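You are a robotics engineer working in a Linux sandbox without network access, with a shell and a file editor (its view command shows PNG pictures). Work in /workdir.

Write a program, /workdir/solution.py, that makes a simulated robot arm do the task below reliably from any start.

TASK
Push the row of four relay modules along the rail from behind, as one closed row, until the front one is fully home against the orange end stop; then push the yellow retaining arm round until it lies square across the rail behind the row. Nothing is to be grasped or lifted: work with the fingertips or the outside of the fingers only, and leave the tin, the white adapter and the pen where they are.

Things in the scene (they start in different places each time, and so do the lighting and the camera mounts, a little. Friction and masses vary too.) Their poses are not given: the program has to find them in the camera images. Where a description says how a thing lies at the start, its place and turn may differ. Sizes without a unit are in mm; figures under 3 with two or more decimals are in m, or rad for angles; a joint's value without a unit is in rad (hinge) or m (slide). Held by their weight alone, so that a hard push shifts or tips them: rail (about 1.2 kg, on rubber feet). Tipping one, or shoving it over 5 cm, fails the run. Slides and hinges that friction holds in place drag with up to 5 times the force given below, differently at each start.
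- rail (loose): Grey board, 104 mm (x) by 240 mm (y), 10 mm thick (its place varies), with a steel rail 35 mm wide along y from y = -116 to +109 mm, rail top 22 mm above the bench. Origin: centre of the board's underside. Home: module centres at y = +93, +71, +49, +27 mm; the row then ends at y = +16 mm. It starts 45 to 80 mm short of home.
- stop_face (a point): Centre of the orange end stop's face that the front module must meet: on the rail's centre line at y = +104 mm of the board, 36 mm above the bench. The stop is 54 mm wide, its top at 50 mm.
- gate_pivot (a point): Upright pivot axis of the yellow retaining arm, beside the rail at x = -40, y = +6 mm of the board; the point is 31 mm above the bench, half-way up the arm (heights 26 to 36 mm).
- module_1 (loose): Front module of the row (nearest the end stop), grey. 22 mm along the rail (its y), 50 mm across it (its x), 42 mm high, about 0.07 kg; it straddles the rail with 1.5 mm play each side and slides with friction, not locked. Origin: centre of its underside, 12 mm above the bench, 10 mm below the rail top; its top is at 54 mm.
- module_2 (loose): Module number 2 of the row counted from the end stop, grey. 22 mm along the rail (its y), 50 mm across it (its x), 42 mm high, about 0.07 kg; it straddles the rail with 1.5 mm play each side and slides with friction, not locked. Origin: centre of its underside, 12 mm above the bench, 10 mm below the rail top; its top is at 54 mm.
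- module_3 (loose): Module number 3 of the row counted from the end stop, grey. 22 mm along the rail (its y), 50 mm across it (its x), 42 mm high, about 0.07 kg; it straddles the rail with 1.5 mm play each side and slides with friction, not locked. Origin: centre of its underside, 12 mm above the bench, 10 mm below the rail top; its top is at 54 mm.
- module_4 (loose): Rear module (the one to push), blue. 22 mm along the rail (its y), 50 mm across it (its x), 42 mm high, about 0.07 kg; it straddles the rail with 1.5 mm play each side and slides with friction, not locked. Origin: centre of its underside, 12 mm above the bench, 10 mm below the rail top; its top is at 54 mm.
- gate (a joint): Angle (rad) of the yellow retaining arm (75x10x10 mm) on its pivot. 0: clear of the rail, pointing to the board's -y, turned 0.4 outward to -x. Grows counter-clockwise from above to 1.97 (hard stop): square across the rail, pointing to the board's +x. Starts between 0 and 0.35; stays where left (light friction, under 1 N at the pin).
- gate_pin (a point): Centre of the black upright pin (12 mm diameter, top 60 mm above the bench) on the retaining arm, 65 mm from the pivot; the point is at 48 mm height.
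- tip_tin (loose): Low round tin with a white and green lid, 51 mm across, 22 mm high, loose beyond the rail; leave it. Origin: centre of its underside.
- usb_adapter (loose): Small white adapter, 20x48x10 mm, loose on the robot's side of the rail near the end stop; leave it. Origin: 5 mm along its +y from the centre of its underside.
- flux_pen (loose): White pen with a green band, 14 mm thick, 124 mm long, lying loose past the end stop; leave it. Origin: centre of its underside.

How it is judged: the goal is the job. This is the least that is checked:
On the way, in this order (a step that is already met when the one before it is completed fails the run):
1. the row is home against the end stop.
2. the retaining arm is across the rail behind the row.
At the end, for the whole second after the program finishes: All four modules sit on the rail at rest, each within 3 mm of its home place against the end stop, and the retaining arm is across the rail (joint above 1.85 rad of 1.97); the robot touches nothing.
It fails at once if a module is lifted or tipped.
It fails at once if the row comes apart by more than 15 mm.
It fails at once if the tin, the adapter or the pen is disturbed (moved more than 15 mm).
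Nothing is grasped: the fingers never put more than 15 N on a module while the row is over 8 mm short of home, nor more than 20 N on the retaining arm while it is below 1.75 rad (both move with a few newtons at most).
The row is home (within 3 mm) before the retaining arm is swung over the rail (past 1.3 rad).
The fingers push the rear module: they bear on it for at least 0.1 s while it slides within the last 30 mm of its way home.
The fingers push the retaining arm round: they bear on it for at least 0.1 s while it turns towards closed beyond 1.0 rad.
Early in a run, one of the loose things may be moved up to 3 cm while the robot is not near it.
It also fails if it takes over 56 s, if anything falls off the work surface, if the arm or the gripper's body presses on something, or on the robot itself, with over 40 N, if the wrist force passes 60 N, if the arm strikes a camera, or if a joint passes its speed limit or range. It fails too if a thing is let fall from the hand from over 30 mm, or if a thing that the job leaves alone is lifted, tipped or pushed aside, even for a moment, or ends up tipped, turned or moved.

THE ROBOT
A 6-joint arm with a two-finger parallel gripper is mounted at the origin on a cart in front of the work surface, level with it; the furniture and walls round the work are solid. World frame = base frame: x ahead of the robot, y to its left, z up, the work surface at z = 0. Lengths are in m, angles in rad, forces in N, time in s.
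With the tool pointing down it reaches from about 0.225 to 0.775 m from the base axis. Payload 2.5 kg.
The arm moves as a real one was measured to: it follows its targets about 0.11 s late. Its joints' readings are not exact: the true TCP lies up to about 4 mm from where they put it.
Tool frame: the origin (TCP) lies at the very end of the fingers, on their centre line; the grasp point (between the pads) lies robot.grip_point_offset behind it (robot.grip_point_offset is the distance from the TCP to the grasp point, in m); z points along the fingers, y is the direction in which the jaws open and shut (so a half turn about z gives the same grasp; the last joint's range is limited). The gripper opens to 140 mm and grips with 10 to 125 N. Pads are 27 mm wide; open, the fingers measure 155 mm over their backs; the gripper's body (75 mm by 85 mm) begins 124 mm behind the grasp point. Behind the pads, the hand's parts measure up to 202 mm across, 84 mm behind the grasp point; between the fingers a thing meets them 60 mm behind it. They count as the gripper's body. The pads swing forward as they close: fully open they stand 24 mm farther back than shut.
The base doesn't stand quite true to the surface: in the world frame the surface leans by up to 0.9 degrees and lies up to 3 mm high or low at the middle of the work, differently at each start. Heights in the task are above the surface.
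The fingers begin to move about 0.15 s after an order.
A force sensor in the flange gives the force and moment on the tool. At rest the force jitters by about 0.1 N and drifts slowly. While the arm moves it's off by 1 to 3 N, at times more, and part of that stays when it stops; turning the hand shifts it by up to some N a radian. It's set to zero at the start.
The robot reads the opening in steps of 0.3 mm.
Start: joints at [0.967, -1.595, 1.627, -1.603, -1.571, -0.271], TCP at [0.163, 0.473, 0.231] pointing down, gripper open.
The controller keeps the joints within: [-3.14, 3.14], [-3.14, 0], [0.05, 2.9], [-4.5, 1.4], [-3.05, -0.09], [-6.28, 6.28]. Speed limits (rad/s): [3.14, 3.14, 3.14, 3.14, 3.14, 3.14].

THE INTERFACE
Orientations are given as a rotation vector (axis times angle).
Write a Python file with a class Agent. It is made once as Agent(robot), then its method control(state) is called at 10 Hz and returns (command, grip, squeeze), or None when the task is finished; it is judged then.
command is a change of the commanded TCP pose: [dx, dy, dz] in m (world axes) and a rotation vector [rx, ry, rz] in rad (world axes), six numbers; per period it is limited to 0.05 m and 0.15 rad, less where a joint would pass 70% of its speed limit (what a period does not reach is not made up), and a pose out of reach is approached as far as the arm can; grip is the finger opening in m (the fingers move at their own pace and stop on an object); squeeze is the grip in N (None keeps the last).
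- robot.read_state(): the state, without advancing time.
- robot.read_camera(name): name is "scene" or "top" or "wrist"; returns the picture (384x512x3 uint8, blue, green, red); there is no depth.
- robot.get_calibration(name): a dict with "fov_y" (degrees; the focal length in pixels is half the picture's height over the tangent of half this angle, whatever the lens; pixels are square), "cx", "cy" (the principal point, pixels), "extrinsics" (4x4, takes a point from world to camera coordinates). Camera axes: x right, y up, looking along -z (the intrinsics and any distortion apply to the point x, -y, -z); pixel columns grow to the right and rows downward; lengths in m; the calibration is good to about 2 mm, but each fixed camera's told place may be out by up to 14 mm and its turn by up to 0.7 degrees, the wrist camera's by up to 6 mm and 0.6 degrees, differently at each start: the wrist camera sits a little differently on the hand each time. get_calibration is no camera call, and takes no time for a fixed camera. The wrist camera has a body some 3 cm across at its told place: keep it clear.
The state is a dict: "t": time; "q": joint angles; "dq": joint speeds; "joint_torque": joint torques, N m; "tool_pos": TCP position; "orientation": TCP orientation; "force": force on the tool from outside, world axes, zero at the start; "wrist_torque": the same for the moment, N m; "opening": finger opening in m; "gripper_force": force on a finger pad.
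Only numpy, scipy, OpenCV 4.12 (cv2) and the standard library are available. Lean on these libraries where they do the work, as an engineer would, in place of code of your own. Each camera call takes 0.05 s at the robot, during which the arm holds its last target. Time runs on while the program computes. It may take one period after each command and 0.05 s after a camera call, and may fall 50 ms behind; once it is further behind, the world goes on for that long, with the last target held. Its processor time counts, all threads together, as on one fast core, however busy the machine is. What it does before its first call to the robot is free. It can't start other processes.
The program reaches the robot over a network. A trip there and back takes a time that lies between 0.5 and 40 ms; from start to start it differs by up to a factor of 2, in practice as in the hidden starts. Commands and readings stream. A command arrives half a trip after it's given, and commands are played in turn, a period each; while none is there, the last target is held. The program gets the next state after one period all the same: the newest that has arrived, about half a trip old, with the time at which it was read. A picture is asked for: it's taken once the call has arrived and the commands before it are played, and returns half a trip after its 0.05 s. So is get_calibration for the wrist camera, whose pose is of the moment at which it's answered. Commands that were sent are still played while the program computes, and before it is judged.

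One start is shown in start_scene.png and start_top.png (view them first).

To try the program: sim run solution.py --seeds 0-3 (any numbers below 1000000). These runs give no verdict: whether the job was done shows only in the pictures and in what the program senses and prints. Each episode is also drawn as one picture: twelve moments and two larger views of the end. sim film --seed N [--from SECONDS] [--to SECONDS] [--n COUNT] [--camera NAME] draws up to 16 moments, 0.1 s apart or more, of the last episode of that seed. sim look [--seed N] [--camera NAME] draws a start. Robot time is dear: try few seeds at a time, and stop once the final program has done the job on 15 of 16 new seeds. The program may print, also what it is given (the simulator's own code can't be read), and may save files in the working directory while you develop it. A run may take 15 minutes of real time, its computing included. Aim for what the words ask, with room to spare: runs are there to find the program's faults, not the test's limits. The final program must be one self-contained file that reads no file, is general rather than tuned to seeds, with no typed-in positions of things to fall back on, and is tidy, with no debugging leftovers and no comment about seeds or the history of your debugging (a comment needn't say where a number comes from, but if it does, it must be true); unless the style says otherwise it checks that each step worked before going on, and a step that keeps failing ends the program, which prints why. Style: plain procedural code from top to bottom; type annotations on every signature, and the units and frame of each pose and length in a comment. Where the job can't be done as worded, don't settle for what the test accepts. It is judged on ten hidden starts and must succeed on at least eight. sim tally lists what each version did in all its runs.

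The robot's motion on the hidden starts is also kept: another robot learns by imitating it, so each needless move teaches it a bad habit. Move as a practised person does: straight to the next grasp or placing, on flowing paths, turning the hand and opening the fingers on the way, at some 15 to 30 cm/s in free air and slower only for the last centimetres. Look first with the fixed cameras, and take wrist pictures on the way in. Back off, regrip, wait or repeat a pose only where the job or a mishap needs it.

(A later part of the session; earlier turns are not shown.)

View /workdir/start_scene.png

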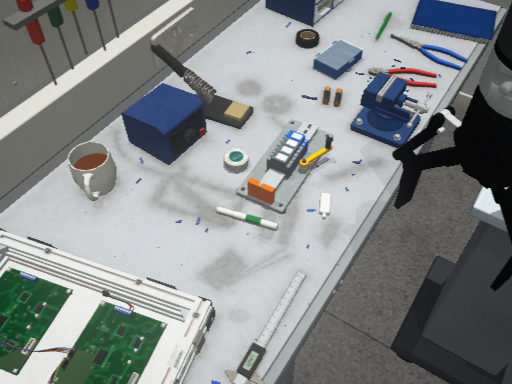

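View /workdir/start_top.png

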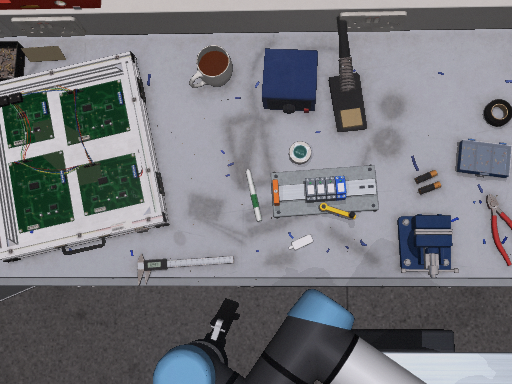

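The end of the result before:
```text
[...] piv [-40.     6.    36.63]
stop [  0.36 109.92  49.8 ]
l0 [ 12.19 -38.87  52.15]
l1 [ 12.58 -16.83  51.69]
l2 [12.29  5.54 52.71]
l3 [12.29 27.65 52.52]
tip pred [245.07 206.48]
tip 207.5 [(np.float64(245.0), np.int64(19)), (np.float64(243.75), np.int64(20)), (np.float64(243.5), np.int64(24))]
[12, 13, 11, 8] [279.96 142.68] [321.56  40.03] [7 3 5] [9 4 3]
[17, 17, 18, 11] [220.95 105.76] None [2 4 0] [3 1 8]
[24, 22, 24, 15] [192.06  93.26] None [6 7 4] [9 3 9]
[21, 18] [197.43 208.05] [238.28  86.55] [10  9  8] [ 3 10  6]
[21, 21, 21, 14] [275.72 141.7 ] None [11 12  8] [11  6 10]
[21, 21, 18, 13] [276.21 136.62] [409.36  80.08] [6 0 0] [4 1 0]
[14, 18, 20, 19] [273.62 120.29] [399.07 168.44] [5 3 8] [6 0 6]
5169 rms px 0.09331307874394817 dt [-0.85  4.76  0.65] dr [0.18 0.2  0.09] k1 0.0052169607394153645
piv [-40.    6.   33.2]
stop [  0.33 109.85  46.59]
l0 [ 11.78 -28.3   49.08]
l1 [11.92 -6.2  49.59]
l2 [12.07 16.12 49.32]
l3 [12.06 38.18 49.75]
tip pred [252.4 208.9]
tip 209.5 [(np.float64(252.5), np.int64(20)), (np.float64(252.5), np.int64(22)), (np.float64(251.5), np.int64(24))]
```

```bash
cd /workdir; mkdir -p t; for s in $(seq 10 49); do p=$(sim look --seed $s --camera top | awk '{print $2}'); cp $p t/top_$s.png; done; python3 -c "
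import cv2,numpy as np,pickle
for f in ('4679','4752','5169'): print(pickle.load(open(f'd/p_{f}.pkl','rb'))[0][2]['extrinsics'][:3,3])
ims=[]
for s in range(10,50):
  im=cv2.imread(f't/top_{s}.png')[110:270,200:420];ims.append(im);h=cv2.cvtColor(im,cv2.COLOR_BGR2HSV)
  out=[]
  for lo,hi in (((2,110,80),(40,255,255)),((95,110,100),(125,255,255))):
    n,l,st,c=cv2.connectedComponentsWithStats(cv2.inRange(h,lo,hi))
    for i in range(1,n):
      if 50<st[i,4]<300 and c[i,0]<190: out.append((int(st[i,4]),*np.percentile(h[l==i][:,0],[5,95]).astype(int).tolist(),*np.median(h[l==i],0).astype(int).tolist()))
  print(s,sorted(out,key=lambda t:t[3]))
cv2.imwrite('m.png',np.vstack([np.hstack(ims[i:i+8]) for i in range(0,40,8)]))
"
```

View /workdir/m.png

```text
[ 0.39381588 -0.49375389 -1.2935696 ]
[ 0.39383483 -0.44564811 -1.30202195]
[ 0.39682979 -0.46898202 -1.315656  ]
10 [(145, 7, 12, 11, 190, 238), (153, 19, 26, 24, 188, 245), (132, 109, 112, 110, 178, 217)]
11 [(127, 10, 12, 11, 219, 216), (159, 21, 22, 22, 210, 217), (139, 108, 112, 111, 210, 201)]
12 [(131, 9, 17, 15, 199, 228), (154, 22, 29, 28, 198, 229), (125, 108, 111, 109, 176, 225)]
13 [(153, 8, 13, 12, 185, 237), (153, 21, 23, 22, 187, 221), (135, 109, 112, 110, 172, 214)]
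14 [(150, 10, 13, 13, 208, 236), (167, 20, 25, 23, 206, 235), (144, 109, 111, 110, 200, 211)]
15 [(126, 8, 19, 16, 165, 215), (152, 21, 29, 29, 174, 216), (118, 107, 113, 108, 158, 212)]
16 [(136, 11, 16, 14, 204, 222), (146, 22, 29, 28, 201, 223), (112, 106, 111, 110, 199, 220)]
17 [(133, 7, 12, 11, 191, 206), (161, 19, 23, 22, 193, 207), (93, 109, 112, 111, 170, 170)]
18 [(145, 9, 13, 12, 207, 235), (159, 21, 25, 23, 205, 237), (135, 109, 111, 110, 195, 201)]
19 [(148, 7, 12, 11, 193, 214), (145, 21, 23, 22, 199, 211), (114, 110, 112, 111, 193, 180)]
20 [(145, 11, 13, 12, 216, 216), (150, 18, 21, 20, 170, 203), (124, 111, 114, 113, 152, 166)]
21 [(144, 6, 13, 12, 182, 217), (143, 19, 23, 22, 191, 219), (107, 110, 112, 111, 182, 189)]
22 [(133, 10, 19, 18, 197, 224), (151, 20, 28, 25, 203, 224), (118, 107, 112, 109, 192, 222)]
23 [(116, 10, 11, 10, 222, 170), (152, 20, 21, 20, 213, 192), (134, 110, 111, 111, 206, 174)]
24 [(116, 9, 19, 18, 179, 191), (141, 21, 29, 28, 174, 189), (100, 108, 111, 109, 189, 189)]
25 [(139, 8, 11, 11, 192, 231), (154, 19, 22, 21, 187, 203), (108, 110, 112, 111, 179, 186)]
26 [(134, 9, 15, 14, 188, 228), (155, 19, 24, 21, 193, 224), (120, 110, 112, 111, 181, 202)]
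27 [(129, 10, 13, 12, 211, 219), (145, 19, 24, 22, 211, 220), (119, 109, 112, 111, 197, 196)]
28 [(134, 9, 15, 13, 204, 229), (153, 22, 25, 23, 208, 228), (133, 108, 112, 110, 195, 213)]
29 [(143, 9, 13, 12, 214, 233), (154, 19, 22, 20, 212, 220), (123, 110, 112, 111, 196, 189)]
30 [(133, 10, 12, 11, 203, 216), (145, 21, 23, 22, 207, 202), (122, 109, 112, 111, 201, 188)]
31 [(115, 11, 18, 16, 177, 229), (151, 23, 30, 30, 195, 229), (93, 107, 111, 109, 172, 231)]
32 [(126, 10, 19, 18, 202, 183), (149, 22, 29, 26, 207, 183), (123, 108, 112, 109, 200, 181)]
33 [(155, 9, 15, 14, 210, 214), (153, 22, 29, 27, 202, 214), (133, 107, 112, 111, 206, 207)]
34 [(133, 8, 15, 14, 180, 220), (155, 19, 29, 28, 173, 221), (117, 109, 114, 111, 162, 218)]
35 [(124, 8, 13, 12, 178, 220), (143, 20, 23, 21, 182, 215), (124, 109, 113, 111, 174, 194)]
36 [(153, 8, 17, 16, 186, 210), (149, 20, 25, 24, 189, 211), (107, 110, 111, 111, 182, 200)]
37 [(125, 10, 18, 17, 199, 207), (146, 22, 24, 23, 210, 205), (115, 109, 111, 110, 202, 199)]
38 [(127, 9, 16, 15, 191, 196), (148, 20, 25, 23, 192, 195), (125, 110, 112, 111, 187, 187)]
39 [(137, 9, 15, 14, 211, 232), (157, 20, 27, 25, 203, 232), (129, 109, 112, 110, 202, 220)]
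40 [(135, 8, 14, 13, 188, 229), (161, 20, 27, 23, 189, 228), (125, 110, 112, 111, 182, 199)]
41 [(51, 8, 11, 10, 166, 209), (53, 8, 11, 10, 165, 210), (157, 18, 23, 21, 191, 226), (105, 110, 112, 111, 180, 201)]
42 [(123, 8, 15, 14, 172, 207), (151, 20, 27, 25, 182, 207), (124, 108, 113, 110, 160, 208)]
43 [(148, 11, 17, 16, 204, 228), (164, 20, 30, 27, 201, 228), (118, 108, 111, 110, 191, 215)]
44 [(141, 10, 13, 12, 217, 229), (167, 19, 23, 21, 213, 220), (93, 109, 112, 111, 206, 169)]
45 [(130, 10, 12, 11, 220, 201), (158, 21, 22, 22, 212, 195), (100, 109, 112, 111, 211, 161)]
46 [(133, 9, 15, 14, 208, 213), (158, 20, 26, 24, 206, 212), (121, 108, 111, 110, 197, 209)]
47 [(130, 11, 14, 13, 206, 218), (155, 21, 23, 22, 211, 207), (124, 109, 111, 111, 200, 198)]
48 [(139, 9, 15, 14, 207, 229), (157, 19, 23, 21, 211, 228), (99, 108, 111, 110, 190, 196)]
49 [(130, 8, 13, 12, 194, 205), (146, 20, 23, 22, 194, 201), (117, 110, 113, 111, 185, 181)]
```

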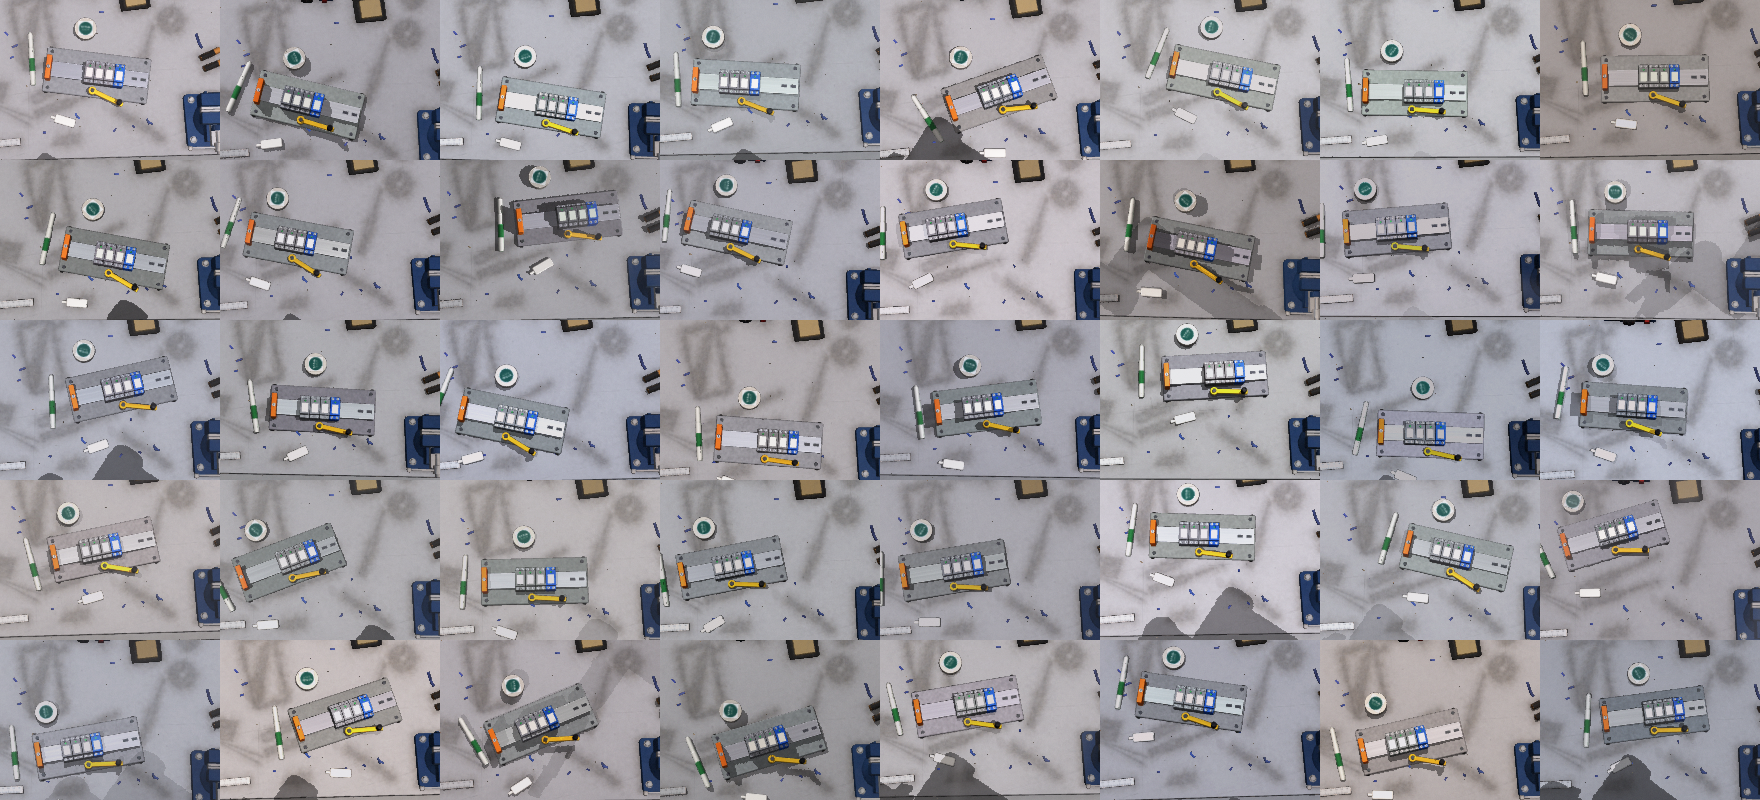

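```bash
cd /workdir; cat > solution.py <<'E'
"""Push a row of relay modules home along its rail, then push the retaining arm shut behind it.

Both pushes are made with the outside of the shut fingers, pointing down. The top camera finds
the board roughly, wrist pictures on the way in find it exactly, the force sensor tells when a
push has met its stop, and a wrist picture checks each result.

Lengths are in m, angles in rad, forces in N and times in s. Frames:
  world  the robot's base frame, z up.
  board  origin at the centre of the board's underside, y along the rail towards the stop, z up.
  tool   origin at the fingertips, z along the fingers, y across the jaws, x to the wrist camera.
A "pose" is [x, y, z, heading] of the downward tool, heading being the direction of its x axis.
"""
from dataclasses import dataclass, replace
from itertools import combinations, permutations, product
from typing import Any, Callable, Generator, Optional

import cv2
import numpy as np
from scipy.interpolate import CubicHermiteSpline
from scipy.optimize import least_squares
from scipy.spatial.transform import Rotation

Array = np.ndarray
Command = tuple[list[float], float, float]
Motion = Generator[Command, None, Any]

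# The board's parts (m, board frame).
PIVOT = np.array([-0.040, 0.006, 0.0385])    # dark centre of the retaining arm's hub
STOP_SCREW = np.array([0.0, 0.110, 0.0515])  # screw head on top of the end stop
LED_X, LED_Z = 0.012, 0.0547                 # green lamp on top of each module
MODULE_LENGTH, MODULE_TOP = 0.022, 0.054
HOME_Y = 0.027 + MODULE_LENGTH * np.arange(4)  # module centres at home, rear module first
GATE_Z = 0.031                               # half-way up the retaining arm
PIN_REACH, PIN_RADIUS = 0.065, 0.006         # the pin's distance from the pivot, and its radius
GATE_SHUT = 1.97                             # rad, joint angle at which the arm points along +x

# The shut fingertips (m, tool frame).
TIP_HALF_X, TIP_HALF_Y = 0.0135, 0.0075
SQUEEZE = 20.0                               # N

# Motion (m and m/s; heights are of the fingertips, in the board frame).
PERIOD = 0.1                                 # s
ROW_PUSH_Z, PIN_PUSH_Z, HOVER_Z, SURVEY_Z = 0.034, 0.046, 0.085, 0.150
STANDOFF = 0.007                             # gap to a part when the fingertips arrive beside it
TOUCH_SPEED, PUSH_SPEED, CREEP_SPEED = 0.03, 0.06, 0.008
CREEP_ZONE = 0.0025                          # the creep spans this far either side of a stop
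SEATED_FORCE, JAM_FORCE = 3.0, 9.0           # N, rise in the pushing force

# Checks.
HOME_TOLERANCE = 0.0015                      # m, along the rail
GATE_TOLERANCE = 0.05                        # rad
ATTEMPTS = 3

# Colour ranges (OpenCV HSV). "Warm" takes in both the orange stop and the yellow arm.
WARM = (3, 120, 55), (36, 255, 255)
BLUE = (100, 110, 100), (122, 255, 255)
GREEN = (45, 75, 25), (85, 255, 255)


class StepFailed(Exception):
    """A step of the job keeps failing; the message says why."""


@dataclass
class Camera:
    pose: Array    # 4x4, camera to world (to tool where noted), m; the camera looks along its -z
    focal: float   # px
    centre: Array  # px


@dataclass
class Board:
    origin: Array   # m, world frame, as the camera that saw it measures it
    yaw: float      # rad, about world z
    modules: Array  # m, board frame: y of the module centres, rear module first
    gate: float     # rad, joint angle of the retaining arm


@dataclass
class Hand:
    robot: Any
    state: dict      # the newest state
    pose: Array      # commanded pose, m and rad, world frame
    velocity: Array  # its rate of change, m/s and rad/s, world frame
    camera: Camera   # wrist camera, with its pose in the tool frame


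# ---------------------------------------------------------------- geometry

def turn(angle: float) -> Array:
    """Rotation matrix for an angle (rad) about z."""
    return Rotation.from_rotvec([0.0, 0.0, angle]).as_matrix()


def wrap(angle: float) -> float:
    """The same angle (rad) between -pi and pi."""
    return (angle + np.pi) % (2 * np.pi) - np.pi


def tool_matrix(state: dict) -> Array:
    """4x4 transform from the tool frame to the world frame (m)."""
    matrix = np.eye(4)
    matrix[:3, :3] = Rotation.from_rotvec(state["orientation"]).as_matrix()
    matrix[:3, 3] = state["tool_pos"]
    return matrix


def get_camera(robot: Any, name: str) -> Camera:
    """A camera as calibrated, in the world frame."""
    told = robot.get_calibration(name)
    focal = 192 / np.tan(np.radians(told["fov_y"]) / 2)
    return Camera(np.linalg.inv(told["extrinsics"]), focal, np.array([told["cx"], told["cy"]]))


def project(camera: Camera, points: Array) -> Array:
    """Pixels of points (m, in the frame that the camera's pose is given in)."""
    local = (points - camera.pose[:3, 3]) @ camera.pose[:3, :3]
    return camera.centre + camera.focal * local[..., :2] * [1, -1] / -local[..., 2:]


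def back_project(camera: Camera, pixels: Array, z: float) -> Array:
    """Points (m, world frame) where the pixels' rays meet the level plane at world height z."""
    slopes = (pixels - camera.centre) * [1, -1] / camera.focal
    rays = slopes @ camera.pose[:3, :2].T - camera.pose[:3, 2]
    return camera.pose[:3, 3] + rays * (z - camera.pose[2, 3]) / rays[..., 2:]


def on_board(camera: Camera, board: Board, pixels: Array, z: float) -> Array:
    """x, y (m, board frame) of what the pixels show at height z (m, board frame)."""
    points = back_project(camera, pixels, board.origin[2] + z)
    return ((points - board.origin) @ turn(board.yaw))[..., :2]


def world_pose(board: Board, x: float, y: float, z: float, heading: float = np.pi / 2) -> Array:
    """World pose for a pose in the board frame (m, rad)."""
    # The seen height and the nominal z = 0 are about equally uncertain, so take their mean.
    origin = board.origin * [1, 1, 0.5]
    return np.append(origin + turn(board.yaw) @ [x, y, z], board.yaw + heading)


def row_pose(board: Board, short: float, z: float = ROW_PUSH_Z) -> Array:
    """World pose that touches the rear module when the row is `short` (m) from home."""
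    return world_pose(board, 0.0, HOME_Y[0] - MODULE_LENGTH / 2 - TIP_HALF_X - short, z)


def gate_pose(board: Board, short: float, z: float = PIN_PUSH_Z) -> Array:
    """World pose that lies flat against the pin when it is `short` (m, on its arc) from shut."""
    angle = -short / PIN_REACH
    x, y, _ = PIVOT + turn(angle) @ [PIN_REACH, -PIN_RADIUS - TIP_HALF_Y, 0.0]
    return world_pose(board, x, y, z, angle + np.pi)


def row_short(board: Board) -> float:
    """How far (m) the rear module is from home."""
    return HOME_Y[0] - board.modules[0]


def gate_short(board: Board) -> float:
    """How far (m, on its arc) the pin is from shut."""
    return (GATE_SHUT - board.gate) * PIN_REACH


def row_is_home(board: Board) -> bool:
    return bool(np.abs(board.modules - HOME_Y).max() < HOME_TOLERANCE)


# ---------------------------------------------------------------- vision

def find_blobs(mask: Array, least: int, most: int) -> list[Array]:
    """Pixel lists (column, row) of the mask's connected patches that have least..most pixels."""
    _, labels, stats, _ = cv2.connectedComponentsWithStats(mask)
    return [np.argwhere(labels[y:y + h, x:x + w] == label)[:, ::-1] + [x, y]
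            for label, (x, y, w, h, area) in enumerate(stats) if label and least <= area <= most]


def find_board(image: Array, camera: Camera) -> Optional[Board]:
    """Rough board pose from the top camera: a stop, an arm and a blue module that fit together."""
    hsv = cv2.cvtColor(image, cv2.COLOR_BGR2HSV)
    masks = [cv2.morphologyEx(cv2.inRange(hsv, *colour), cv2.MORPH_CLOSE, np.ones((3, 3)))
             for colour in (WARM, BLUE)]
    warm, blue = ([back_project(camera, blob.mean(0), MODULE_TOP - 0.01)
                   for blob in find_blobs(mask, 70, 350)] for mask in masks)
    # Usual places (m, board frame) of the arm's centre (x, y) and of the rear module (y).
    usual, spread = np.array([-0.048, -0.022, -0.035]), np.array([0.008, 0.008, 0.015])
    best, least_misfit = None, 4.0
    for (stop, arm), module in product(permutations(warm, 2), blue):
        along = stop - module
        yaw = np.arctan2(-along[0], along[1])
        origin = (stop - turn(yaw) @ STOP_SCREW) * [1, 1, 0]
        arm_x, arm_y, _ = (arm - origin) @ turn(yaw)
        rear_y = STOP_SCREW[1] - np.linalg.norm(along)
        misfit = np.linalg.norm(([arm_x, arm_y, rear_y] - usual) / spread)
        if misfit < least_misfit:
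            best, least_misfit = Board(origin, yaw, HOME_Y - HOME_Y[0] + rear_y, 0.0), misfit
    return best


def align_camera(image: Array, camera: Camera) -> Camera:
    """Shift the wrist camera (tool frame) so that the shut fingertips project where they appear."""
    zoom, margin, search = 4, 6, 18  # px
    face = np.array([[TIP_HALF_X, side * TIP_HALF_Y, z]  # m, tool frame
                     for side, z in ((-1, 0.0), (1, 0.0), (1, -0.04), (-1, -0.04))])
    outline = project(camera, face)
    low = np.floor(outline.min(0)).astype(int) - margin
    high = np.floor(outline.max(0)).astype(int) + [margin, 0]
    template = np.ones((high - low)[::-1] * zoom, np.float32)
    cv2.fillConvexPoly(template, np.round((outline - low + 0.5) * zoom - 0.5).astype(np.int32), 0)

    window = image[low[1] - search:high[1] + search, low[0] - search:high[0] + search].mean(2)
    window = np.minimum(window, np.percentile(window, 5) + 35).astype(np.float32)
    window = cv2.resize(window, None, fx=zoom, fy=zoom)
    _, score, _, place = cv2.minMaxLoc(cv2.matchTemplate(window, template, cv2.TM_CCOEFF_NORMED))
    if score < 0.7:
        return camera
    shift = np.array(place) / zoom - search
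    depth = (camera.pose[:3, 3] - face[:2].mean(0)) @ camera.pose[:3, 2]
    pose = camera.pose.copy()
    pose[:3, 3] += camera.pose[:3, :2] @ (shift * [-1, 1]) * depth / camera.focal
    return replace(camera, pose=pose)


def find_round_holes(blob: Array) -> list[Array]:
    """Centres (px) of the round holes in a patch, those that just break its edge included."""
    corner = blob.min(0) - 10
    mask = np.zeros((blob.max(0) - corner + 11)[::-1], np.uint8)
    mask[tuple((blob - corner).T[::-1])] = 1
    disc = cv2.getStructuringElement(cv2.MORPH_ELLIPSE, (17, 17))
    gaps = cv2.morphologyEx(cv2.morphologyEx(mask, cv2.MORPH_BLACKHAT, disc),
                            cv2.MORPH_OPEN, np.ones((3, 3)))
    holes = [hole for hole in find_blobs(gaps, 30, 260) if np.linalg.cond(np.cov(hole.T)) < 2.5]
    return [hole.mean(0) + corner for hole in holes]


def find_lamps(hsv: Array, camera: Camera, guess: Board) -> Optional[Array]:
    """Pixels of the four modules' lamps, rear module first."""
    spots = [blob.mean(0) for blob in find_blobs(cv2.inRange(hsv, *GREEN), 4, 90)]
    placed = [(on_board(camera, guess, spot, LED_Z), spot) for spot in spots]
    placed = [(xy, spot) for xy, spot in placed if abs(xy[0] - LED_X) < 0.025 and abs(xy[1]) < 0.11]
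    best, least_misfit = None, 0.012
    for four in combinations(sorted(placed, key=lambda item: item[0][1]), 4):
        steps = np.diff([xy for xy, _ in four], axis=0)
        misfit = np.linalg.norm(steps - [0.0, MODULE_LENGTH])
        if misfit < least_misfit:
            best, least_misfit = np.array([spot for _, spot in four]), misfit
    return best


def fit_board(camera: Camera, guess: Board, hub: Array, screw: Optional[Array],
              lamps: Array) -> Optional[Board]:
    """The board that best explains the pixels of the hub, the stop's screw and the lamps."""
    def residuals(values: Array) -> Array:
        board = replace(guess, origin=values[:3], yaw=values[3])
        row = on_board(camera, board, lamps, LED_Z)
        spacing = row[:, 1] - HOME_Y
        errors = [(on_board(camera, board, hub, PIVOT[2]) - PIVOT[:2]) / 0.0003,
                  (row[:, 0] - LED_X) / 0.001,
                  (spacing - spacing.mean()) / 0.0006,
                  [(values[2] - guess.origin[2]) / 0.003, (values[3] - guess.yaw) / 0.05]]
        if screw is not None:
            errors.append((on_board(camera, board, screw, STOP_SCREW[2]) - STOP_SCREW[:2]) / 0.0003)
        return np.concatenate(errors)

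    fit = least_squares(residuals, np.append(guess.origin, guess.yaw), method="lm", xtol=1e-5)
    if np.abs(fit.fun).max() > 6:
        return None
    board = replace(guess, origin=fit.x[:3], yaw=fit.x[3])
    return replace(board, modules=on_board(camera, board, lamps, LED_Z)[:, 1])


def measure_board(image: Array, camera: Camera, guess: Board) -> Optional[Board]:
    """Board pose, module places and gate angle from a wrist picture (camera in the world frame)."""
    hsv = cv2.cvtColor(image, cv2.COLOR_BGR2HSV)
    holes = [(hole, blob) for blob in find_blobs(cv2.inRange(hsv, *WARM), 200, 6000)
             for hole in find_round_holes(blob)]
    if not holes:
        return None
    centres = np.array([hole for hole, _ in holes])
    offsets = on_board(camera, guess, centres, PIVOT[2]) - PIVOT[:2]
    nearest = np.linalg.norm(offsets, axis=1).argmin()
    hub, arm = holes[nearest]
    guess = replace(guess, origin=guess.origin + turn(guess.yaw)[:, :2] @ offsets[nearest])

    misses = np.linalg.norm(on_board(camera, guess, centres, STOP_SCREW[2]) - STOP_SCREW[:2], axis=1)
    screw = centres[misses.argmin()] if misses.min() < 0.02 else None
    lamps = find_lamps(hsv, camera, guess)
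    board = None if lamps is None else fit_board(camera, guess, hub, screw, lamps)
    if board is None:
        return None

    spokes = on_board(camera, board, arm, GATE_Z) - PIVOT[:2]
    shank = spokes[np.abs(np.linalg.norm(spokes, axis=1) - 0.032) < 0.016]
    if len(shank) < 50:
        return None
    along = shank.mean(0)
    return replace(board, gate=GATE_SHUT + np.arctan2(along[1], along[0]))


def look(hand: Hand, guess: Board, align: bool = False) -> Optional[Board]:
    """Measure the board in a new wrist picture; `align` if the fingertips stand clear in it."""
    image = hand.robot.read_camera("wrist")
    hand.state = hand.robot.read_state()
    if align and hand.state["opening"] < 0.001:
        hand.camera = align_camera(image, hand.camera)
    camera = replace(hand.camera, pose=tool_matrix(hand.state) @ hand.camera.pose)
    return measure_board(image, camera, guess)


# ---------------------------------------------------------------- motion

def step(hand: Hand, pose: Array) -> Command:
    """The command that takes the hand to a pose (m, rad, world frame) in one period."""
    change = pose - hand.pose
    hand.pose, hand.velocity = pose, change / PERIOD
    return [*change[:3], 0.0, 0.0, change[3]], 0.0, SQUEEZE


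def ease(start: Any, end: Any, start_rate: Any, end_rate: Any, seconds: float) -> Array:
    """One value a period along the cubic from start to end with the given rates (per s)."""
    count = max(int(np.ceil(seconds / PERIOD)), 2)
    curve = CubicHermiteSpline([0, count * PERIOD], [start, end], [start_rate, end_rate])
    return curve(np.arange(1, count + 1) * PERIOD)


def move(hand: Hand, goal: Array, end_velocity: Array, speed: float) -> Motion:
    """Glide at a mean speed (m/s) to a world pose, passing it with end_velocity (m/s, rad/s)."""
    change = goal - hand.pose
    seconds = max(np.linalg.norm(change[:3]) / speed, abs(change[3]) / 0.8)
    for pose in ease(hand.pose, goal, hand.velocity, end_velocity, seconds):
        yield step(hand, pose)
    hand.velocity = end_velocity


def velocity_towards(start: Array, goal: Array, speed: float) -> Array:
    """Velocity (m/s, rad/s, world frame) from one world pose towards another, at a speed (m/s)."""
    return (goal - start) * speed / np.linalg.norm((goal - start)[:3])


def push(hand: Hand, path: Callable[[float], Array], short: float) -> Motion:
    """Come down beside a part that is `short` (m) from its stop and push until the stop is felt.

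    `path` gives the world pose (m, rad) that touches the part at each distance from the stop.
    """
    def ahead(at: float, speed: float) -> Array:
        return velocity_towards(path(at), path(at - 0.001), speed)

    start = max(short, 0.0) + STANDOFF
    yield from move(hand, path(start), ahead(start, TOUCH_SPEED), 0.09)

    stroke = ease(start, CREEP_ZONE, -TOUCH_SPEED, -CREEP_SPEED, start / PUSH_SPEED + 0.2)
    creep = np.arange(CREEP_ZONE, -CREEP_ZONE, -CREEP_SPEED * PERIOD)[1:]
    forces = [hand.state["force"]]
    for at in [*stroke, *creep]:
        yield step(hand, path(at))
        # The sensor's offset wanders, so only a rise over the last few periods counts.
        rise = (np.median(forces[-5:], axis=0) - hand.state["force"]) @ ahead(at, 1.0)[:3]
        forces.append(hand.state["force"])
        if rise > (SEATED_FORCE if at < CREEP_ZONE else JAM_FORCE):
            break
    yield step(hand, path(at + 0.002))
    hand.velocity = -ahead(at, TOUCH_SPEED)


def look_until_seen(hand: Hand, guess: Board, align: bool = False) -> Motion:
    """Return the measured board; after a bad picture, rise a little for another view."""
    for _ in range(ATTEMPTS):
        board = look(hand, guess, align)
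        if board is not None:
            return board
        yield from move(hand, hand.pose + [0.0, 0.0, 0.035, 0.0], np.zeros(4), 0.08)
    raise StepFailed("the wrist camera cannot make out the board")


# ---------------------------------------------------------------- the job

def locate_board(hand: Hand) -> Board:
    """The board as the top camera sees it."""
    for _ in range(ATTEMPTS):
        board = find_board(hand.robot.read_camera("top"), get_camera(hand.robot, "top"))
        if board is not None:
            return board
    raise StepFailed("the top camera cannot find the board")


def approach_row(hand: Hand, board: Board) -> Motion:
    """Fly in to above and behind the row, measuring on the way; return the measured board."""
    def hover(seen: Board) -> Array:
        return row_pose(seen, row_short(seen) + 0.02, HOVER_Z)

    survey = world_pose(board, -0.085, -0.01, SURVEY_Z)
    yield from move(hand, survey, velocity_towards(survey, hover(board), 0.18), 0.2)
    board = look(hand, board, align=True) or board

    sinking = np.array([0.0, 0.0, -0.07, 0.0])  # m/s, world frame
    for _ in range(ATTEMPTS):
        yield from move(hand, hover(board), sinking, 0.16)
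        board = yield from look_until_seen(hand, board, align=True)
        if np.linalg.norm((hover(board) - hand.pose)[:2]) < 0.012:
            return board
        hand.velocity = np.zeros(4)
    raise StepFailed("the board does not stay in one place")


def push_row_home(hand: Hand, board: Board) -> Motion:
    """Push the row against the end stop; return the board as seen with the row home."""
    for _ in range(ATTEMPTS):
        yield from push(hand, lambda short: row_pose(board, short), row_short(board))
        seen = yield from look_until_seen(hand, board)
        # The hand now hides part of the retaining arm, so its earlier angle is the better one.
        board = replace(seen, gate=board.gate)
        if row_is_home(board):
            return board
    raise StepFailed(f"the row stays {row_short(board) * 1000:.1f} mm short of home")


def push_gate_shut(hand: Hand, board: Board) -> Motion:
    """Hop over the pin, push the arm round and lift away; return the board as last seen."""
    for _ in range(ATTEMPTS):
        beyond = gate_pose(board, gate_short(board) + STANDOFF, HOVER_Z)
        crest = beyond + (hand.pose - beyond) * [0.3, 0.3, 0.0, 0.3]
        yield from move(hand, crest, velocity_towards(crest, beyond, 0.13), 0.13)
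        yield from push(hand, lambda short: gate_pose(board, short), gate_short(board))

        clear = hand.pose + hand.velocity * [0.4, 0.4, 0.0, 0.0] + [0.0, 0.0, 0.045, 0.0]
        yield from move(hand, clear, np.zeros(4), 0.09)
        board = yield from look_until_seen(hand, board)
        if board.gate > GATE_SHUT - GATE_TOLERANCE:
            return board
    raise StepFailed(f"the retaining arm stays at {board.gate:.2f} rad")


def do_job(hand: Hand) -> Motion:
    try:
        board = locate_board(hand)
        board = yield from approach_row(hand, board)
        board = yield from push_row_home(hand, board)
        board = yield from push_gate_shut(hand, board)
        if not row_is_home(board):
            raise StepFailed("the row is no longer home behind the shut arm")
    except StepFailed as reason:
        print(f"Stopped: {reason}.")
        return
    print(f"Done: modules within {np.abs(board.modules - HOME_Y).max() * 1000:.1f} mm of home, "
          f"retaining arm at {board.gate:.2f} rad.")


class Agent:
    def __init__(self, robot: Any) -> None:
        state = robot.read_state()
        tool = tool_matrix(state)
        camera = get_camera(robot, "wrist")
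        camera.pose = np.linalg.inv(tool) @ camera.pose
        pose = np.append(tool[:3, 3], np.arctan2(tool[1, 0], tool[0, 0]))
        self.hand = Hand(robot, state, pose, np.zeros(4), camera)
        self.job = do_job(self.hand)

    def control(self, state: dict) -> Optional[Command]:
        self.hand.state = state
        return next(self.job, None)
E
cat > dbg.py <<'E'

import pickle, time
np.set_printoptions(precision=2,suppress=True,linewidth=200)
LOG={'looks':[],'steps':[]}
_mb=measure_board;_look=look;_fb=find_board;_A=Agent
def show(b): return None if b is None else f"o={b.origin*1e3} yaw={np.degrees(b.yaw):.2f} m={(b.modules-HOME_Y)*1e3} g={b.gate:.3f}"
def measure_board(im,cam,g):
    t=time.process_time();b=_mb(im,cam,g)
    LOG['looks'].append(dict(im=im,cam=vars(cam).copy(),guess=vars(g).copy(),st=H[0].state,he=H[0].camera.pose.copy(),b=b and vars(b).copy()))
    print(f"t={H[0].state['t']:.2f} op={H[0].state['opening']:.3f} he={H[0].camera.pose[:3,3]*1e3} {show(b)} ({(time.process_time()-t)*1e3:.0f}ms)");return b
def find_board(im,cam):
    b=_fb(im,cam);LOG['top']=(im,vars(cam).copy());print('top',show(b));return b
H=[]
class Agent(_A):
    def control(s,st):
        H[:]=[s.hand];c=super().control(st)
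        LOG['steps'].append((st,s.hand.pose.copy()))
        if c is None:
            n='%d'%int(LOG['top'][0].sum()%100000);print('log',n);pickle.dump(LOG,open(f'/workdir/d/r_{n}.pkl','wb'))
        return c
E
cat > offl.py <<'E'
from solution import *
import pickle,time
np.set_printoptions(precision=2,suppress=True,linewidth=200)
def show(b): return None if b is None else f"o={b.origin*1e3} yaw={np.degrees(b.yaw):.2f} m={(b.modules-HOME_Y)*1e3} g={b.gate:.3f}"
def cam(cal): return Camera(np.linalg.inv(cal['extrinsics']),192/np.tan(np.radians(cal['fov_y'])/2),np.array([cal['cx'],cal['cy']]))
for f in ('4679','4752','5169'):
    L=pickle.load(open(f'd/p_{f}.pkl','rb'));tc=cam(L[0][2]);t=time.process_time();b=find_board(L[0][1],tc);print('top',show(b),time.process_time()-t)
    for c,im,cal,st in [l for l in L if l[0]=='wrist'][1:]:
        t=time.process_time();c=cam(cal);T=tool_matrix(st);c.pose=np.linalg.inv(T)@c.pose;c=align_camera(im,c);he=c.pose[:3,3]*1e3;c.pose=T@c.pose
        n=measure_board(im,c,b);print(he,show(n),round(time.process_time()-t,3));b=n or b
for s in range(10,50): print(s,show(find_board(cv2.imread(f't/top_{s}.png'),tc)))
E
python3 offl.py
```

```text
top o=[469.06 286.9   -0.  ] yaw=-13.43 m=[-48.7 -48.7 -48.7 -48.7] g=0.000 0.00824555199999999
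[  86.      1.07 -222.27] o=[460.   287.86  -0.51] yaw=-13.24 m=[-48.37 -48.64 -48.18 -48.02] g=0.000 0.016
[  86.18    1.07 -222.22] o=[460.03 287.99   0.8 ] yaw=-13.39 m=[-48.45 -48.59 -48.3  -48.08] g=0.004 0.009
[  86.      1.07 -222.27] o=[460.39 287.63   0.98] yaw=-13.40 m=[-48.25 -48.42 -48.34 -48.12] g=-0.002 0.01
[  86.18    0.89 -222.23] None 0.009
[  86.53    1.07 -222.14] o=[460.71 288.78   0.24] yaw=-13.38 m=[-48.16 -48.49 -48.35 -48.24] g=0.011 0.01
[  86.      1.26 -222.27] o=[460.41 287.27  -0.78] yaw=-13.26 m=[-48.54 -48.62 -48.25 -48.09] g=0.009 0.012
[  85.99    1.07 -222.27] o=[460.63 286.18  -0.69] yaw=-13.28 m=[-48.59 -48.38 -48.07 -47.94] g=0.010 0.011
top o=[476.54 266.35  -0.  ] yaw=21.80 m=[-66.32 -66.32 -66.32 -66.32] g=0.000 0.007300373000000082
[  84.93    6.94 -222.54] o=[485.54 248.61  -2.32] yaw=21.42 m=[-65.59 -65.5  -65.54 -65.09] g=0.256 0.012
[  85.1     7.12 -222.5 ] o=[485.55 248.56  -1.59] yaw=21.42 m=[-65.28 -65.34 -65.38 -65.29] g=0.253 0.01
[  85.1     7.12 -222.5 ] o=[485.75 248.75  -1.38] yaw=21.58 m=[-65.56 -65.46 -65.53 -65.61] g=0.247 0.01
[  85.11    7.12 -222.5 ] None 0.009
[  84.93    6.94 -222.54] o=[485.65 248.74  -2.65] yaw=21.30 m=[-65.27 -65.17 -65.24 -65.03] g=0.261 0.012
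[  85.11    7.12 -222.5 ] o=[485.48 248.54  -2.78] yaw=21.30 m=[-65.41 -65.39 -65.34 -65.1 ] g=0.263 0.012
[  85.11    6.94 -222.5 ] o=[485.78 247.75  -2.91] yaw=21.34 m=[-65.68 -65.64 -65.25 -65.09] g=0.265 0.012
top o=[517.36 350.38  -0.  ] yaw=-10.22 m=[-54.7 -54.7 -54.7 -54.7] g=0.000 0.007199734000000069
[  86.53    1.26 -222.13] o=[505.52 346.68  -5.14] yaw=-10.91 m=[-54.67 -54.73 -54.66 -54.72] g=0.119 0.012
[  86.53    1.26 -222.14] o=[505.46 346.83  -5.24] yaw=-11.07 m=[-54.79 -54.66 -54.42 -54.41] g=0.107 0.011
[  86.53    1.44 -222.14] o=[505.61 347.01  -5.14] yaw=-11.02 m=[-54.83 -54.84 -54.64 -54.53] g=0.098 0.01
[  86.53    1.26 -222.14] None 0.009
[  85.46    1.08 -222.4 ] o=[504.86 346.13  -5.04] yaw=-11.13 m=[-54.91 -54.88 -54.69 -54.59] g=0.125 0.011
[  86.53    1.26 -222.13] o=[504.9  347.07  -4.81] yaw=-10.99 m=[-55.04 -55.   -54.72 -54.73] g=0.124 0.012
[  86.53    1.26 -222.14] o=[504.83 346.98  -5.  ] yaw=-10.90 m=[-55.16 -55.   -54.84 -54.8 ] g=0.120 0.009
10 o=[504.38 317.03  -0.  ] yaw=-8.86 m=[-76.01 -76.01 -76.01 -76.01] g=0.000
11 o=[440.84 341.74  -0.  ] yaw=-14.62 m=[-50.01 -50.01 -50.01 -50.01] g=0.000
12 o=[431.34 288.13  -0.  ] yaw=-10.23 m=[-72.86 -72.86 -72.86 -72.86] g=0.000
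13 o=[484.46 346.08  -0.  ] yaw=-5.16 m=[-49.91 -49.91 -49.91 -49.91] g=0.000
14 o=[460.38 271.77  -0.  ] yaw=17.04 m=[-65.61 -65.61 -65.61 -65.61] g=0.000
15 o=[500.07 260.92  -0.  ] yaw=-14.41 m=[-80.48 -80.48 -80.48 -80.48] g=0.000
16 o=[464.41 323.76  -0.  ] yaw=-1.79 m=[-80.31 -80.31 -80.31 -80.31] g=0.000
17 o=[496.53 279.23  -0.  ] yaw=-0.73 m=[-72.67 -72.67 -72.67 -72.67] g=0.000
18 o=[452.39 280.07  -0.  ] yaw=-12.07 m=[-60.56 -60.56 -60.56 -60.56] g=0.000
19 o=[490.08 359.77  -0.  ] yaw=-11.62 m=[-55.74 -55.74 -55.74 -55.74] g=0.000
20 o=[539.84 245.47  -0.  ] yaw=4.26 m=[-80.19 -80.19 -80.19 -80.19] g=0.000
21 o=[514.88 362.24  -0.  ] yaw=-14.20 m=[-46.93 -46.93 -46.93 -46.93] g=0.000
22 o=[523.95 370.71  -0.  ] yaw=8.04 m=[-46.09 -46.09 -46.09 -46.09] g=0.000
23 o=[474.25 311.58  -0.  ] yaw=-12.95 m=[-50.83 -50.83 -50.83 -50.83] g=0.000
24 o=[519.78 366.17  -0.  ] yaw=2.98 m=[-64.32 -64.32 -64.32 -64.32] g=0.000
25 o=[510.24 308.01  -0.  ] yaw=-2.80 m=[-75.27 -75.27 -75.27 -75.27] g=0.000
26 o=[517.62 262.13  -0.  ] yaw=11.42 m=[-63.19 -63.19 -63.19 -63.19] g=0.000
27 o=[471.17 305.03  -0.  ] yaw=-4.50 m=[-53.58 -53.58 -53.58 -53.58] g=0.000
28 o=[450.23 376.23  -0.  ] yaw=-12.78 m=[-71.75 -71.75 -71.75 -71.75] g=0.000
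29 o=[397.36 296.22  -0.  ] yaw=-6.09 m=[-82.16 -82.16 -82.16 -82.16] g=0.000
30 o=[475.86 296.45  -0.  ] yaw=5.75 m=[-51.65 -51.65 -51.65 -51.65] g=0.000
31 o=[550.96 274.08  -0.  ] yaw=3.21 m=[-80.36 -80.36 -80.36 -80.36] g=0.000
32 o=[415.6  290.33  -0.  ] yaw=-2.17 m=[-49.68 -49.68 -49.68 -49.68] g=0.000
33 o=[477.77 326.28  -0.  ] yaw=-5.28 m=[-68.94 -68.94 -68.94 -68.94] g=0.000
34 o=[517.81 304.28  -0.  ] yaw=10.30 m=[-55.66 -55.66 -55.66 -55.66] g=0.000
35 o=[491.42 383.36  -0.  ] yaw=18.62 m=[-83.59 -83.59 -83.59 -83.59] g=0.000
36 o=[447.81 327.14  -0.  ] yaw=0.31 m=[-64.95 -64.95 -64.95 -64.95] g=0.000
37 o=[479.13 377.08  -0.  ] yaw=9.59 m=[-66.63 -66.63 -66.63 -66.63] g=0.000
38 o=[473.82 373.19  -0.  ] yaw=8.05 m=[-82.84 -82.84 -82.84 -82.84] g=0.000
39 o=[548.05 304.45  -0.  ] yaw=-3.42 m=[-53.36 -53.36 -53.36 -53.36] g=0.000
40 o=[499.61 230.17  -0.  ] yaw=-14.49 m=[-51.23 -51.23 -51.23 -51.23] g=0.000
41 None
42 o=[432.   341.98  -0.  ] yaw=8.73 m=[-48.73 -48.73 -48.73 -48.73] g=0.000
43 o=[502.73 254.48  -0.  ] yaw=17.21 m=[-75.44 -75.44 -75.44 -75.44] g=0.000
44 o=[488.25 312.27  -0.  ] yaw=23.37 m=[-53.29 -53.29 -53.29 -53.29] g=0.000
45 o=[448.82 295.42  -0.  ] yaw=18.87 m=[-55.73 -55.73 -55.73 -55.73] g=0.000
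46 o=[527.34 340.96  -0.  ] yaw=8.51 m=[-81.71 -81.71 -81.71 -81.71] g=0.000
47 o=[538.9  331.95  -0.  ] yaw=-9.42 m=[-72.35 -72.35 -72.35 -72.35] g=0.000
48 o=[446.02 333.05  -0.  ] yaw=11.79 m=[-51.34 -51.34 -51.34 -51.34] g=0.000
49 o=[505.91 279.17  -0.  ] yaw=5.90 m=[-82.77 -82.77 -82.77 -82.77] g=0.000
```

```bash
cd /workdir; sed -i 's/cv2.MORPH_CLOSE, np.ones((3, 3)))/cv2.MORPH_CLOSE, np.ones((5, 5)))/; s/find_blobs(mask, 70, 350)/find_blobs(mask, 70, 400)/' solution.py; python3 offl.py | tail -40 | grep -E "None|^41|^2[0-3]"; cat solution.py dbg.py > dev.py; sim run dev.py --seeds 0-1
cat > tr.py <<'E'
import pickle,sys,numpy as np
np.set_printoptions(precision=1,suppress=True,linewidth=200)
from scipy.spatial.transform import Rotation as R
L=pickle.load(open(f'd/r_{sys.argv[1]}.pkl','rb'));b=[l['b'] for l in L['looks'] if l['b']][1];M=R.from_euler('z',b['yaw']).as_matrix()
pp=None
for st,p in L['steps']:
    v=0 if pp is None else np.linalg.norm(st['tool_pos']-pp['tool_pos'])/(st['t']-pp['t']+1e-9);pp=st
    print(f"{st['t']:.2f}",(st['tool_pos']-b['origin']*[1,1,.5])@M*1e3,(p[:3]-b['origin']*[1,1,.5])@M*1e3,f"h={np.degrees(p[3]-b['yaw']):.0f} v={v*100:.1f}",'F',st['force']@M,f"{st['opening']:.3f}")
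E
```

```text
20 o=[539.46 245.44  -0.  ] yaw=4.06 m=[-79.81 -79.81 -79.81 -79.81] g=0.000
21 o=[515.01 362.32  -0.  ] yaw=-14.19 m=[-46.94 -46.94 -46.94 -46.94] g=0.000
22 o=[523.95 370.71  -0.  ] yaw=8.04 m=[-46.09 -46.09 -46.09 -46.09] g=0.000
23 o=[474.06 311.63  -0.  ] yaw=-13.05 m=[-50.92 -50.92 -50.92 -50.92] g=0.000
41 o=[555.75 371.46  -0.  ] yaw=13.74 m=[-70.59 -70.59 -70.59 -70.59] g=0.000
seed 0: ran (11.45 s)
  peaks (forces smoothed over 0.04 s; joint_speed as a share of its limit): {'wrist_N': 9.18, 'joint_speed': 0.36}
  printed:
    top o=[468.99 286.97  -0.  ] yaw=-13.54 m=[-48.7 -48.7 -48.7 -48.7] g=0.000
    t=1.64 op=0.000 he=[  86.      1.07 -222.27] o=[466.28 281.95  -4.45] yaw=-13.16 m=[-47.92 -47.93 -48.18 -47.95] g=0.003 (6ms)
    t=2.51 op=0.000 he=[  86.      1.25 -222.27] o=[461.7  286.    -2.86] yaw=-13.44 m=[-48.32 -48.29 -48.29 -48.13] g=0.005 (4ms)
    t=5.08 op=-0.000 he=[  86.      1.25 -222.27] o=[461.62 287.56   0.19] yaw=-13.37 m=[0.11 0.11 0.03 0.  ] g=-0.018 (4ms)
    t=10.14 op=-0.000 he=[  86.      1.25 -222.27] o=[460.47 285.94   1.08] yaw=-13.01 m=[0.13 0.32 0.26 0.21] g=1.978 (6ms)
    Done: modules within 0.3 mm of home, retaining arm at 1.98 rad.
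    log 25339
seed 1: ran (12.02 s)
  peaks (forces smoothed over 0.04 s; joint_speed as a share of its limit): {'wrist_N': 6.58, 'joint_speed': 0.38}
  printed:
    top o=[476.32 266.25  -0.  ] yaw=21.58 m=[-66.33 -66.33 -66.33 -66.33] g=0.000
    t=1.93 op=0.000 he=[  85.11    7.12 -222.5 ] o=[492.74 245.74  -5.52] yaw=21.66 m=[-65.01 -65.2  -64.91 -64.96] g=0.269 (4ms)
    t=3.00 op=0.000 he=[  84.93    6.57 -222.54] o=[486.95 247.2   -4.9 ] yaw=21.48 m=[-65.43 -65.41 -65.59 -65.55] g=0.252 (4ms)
    t=5.86 op=-0.000 he=[  84.93    6.57 -222.54] o=[485.89 248.2   -2.59] yaw=21.28 m=[0.25 0.25 0.16 0.13] g=0.236 (5ms)
    t=10.72 op=-0.000 he=[  84.93    6.57 -222.54] o=[485.5  247.74  -0.85] yaw=21.72 m=[-0.37 -0.12 -0.14  0.13] g=1.969 (4ms)
    Done: modules within 0.4 mm of home, retaining arm at 1.97 rad.
    log 57772
seed 0 drawn, picture: /workdir/pics/film_6_0.png
seed 1 drawn, picture: /workdir/pics/film_6_1.png
2 run
```

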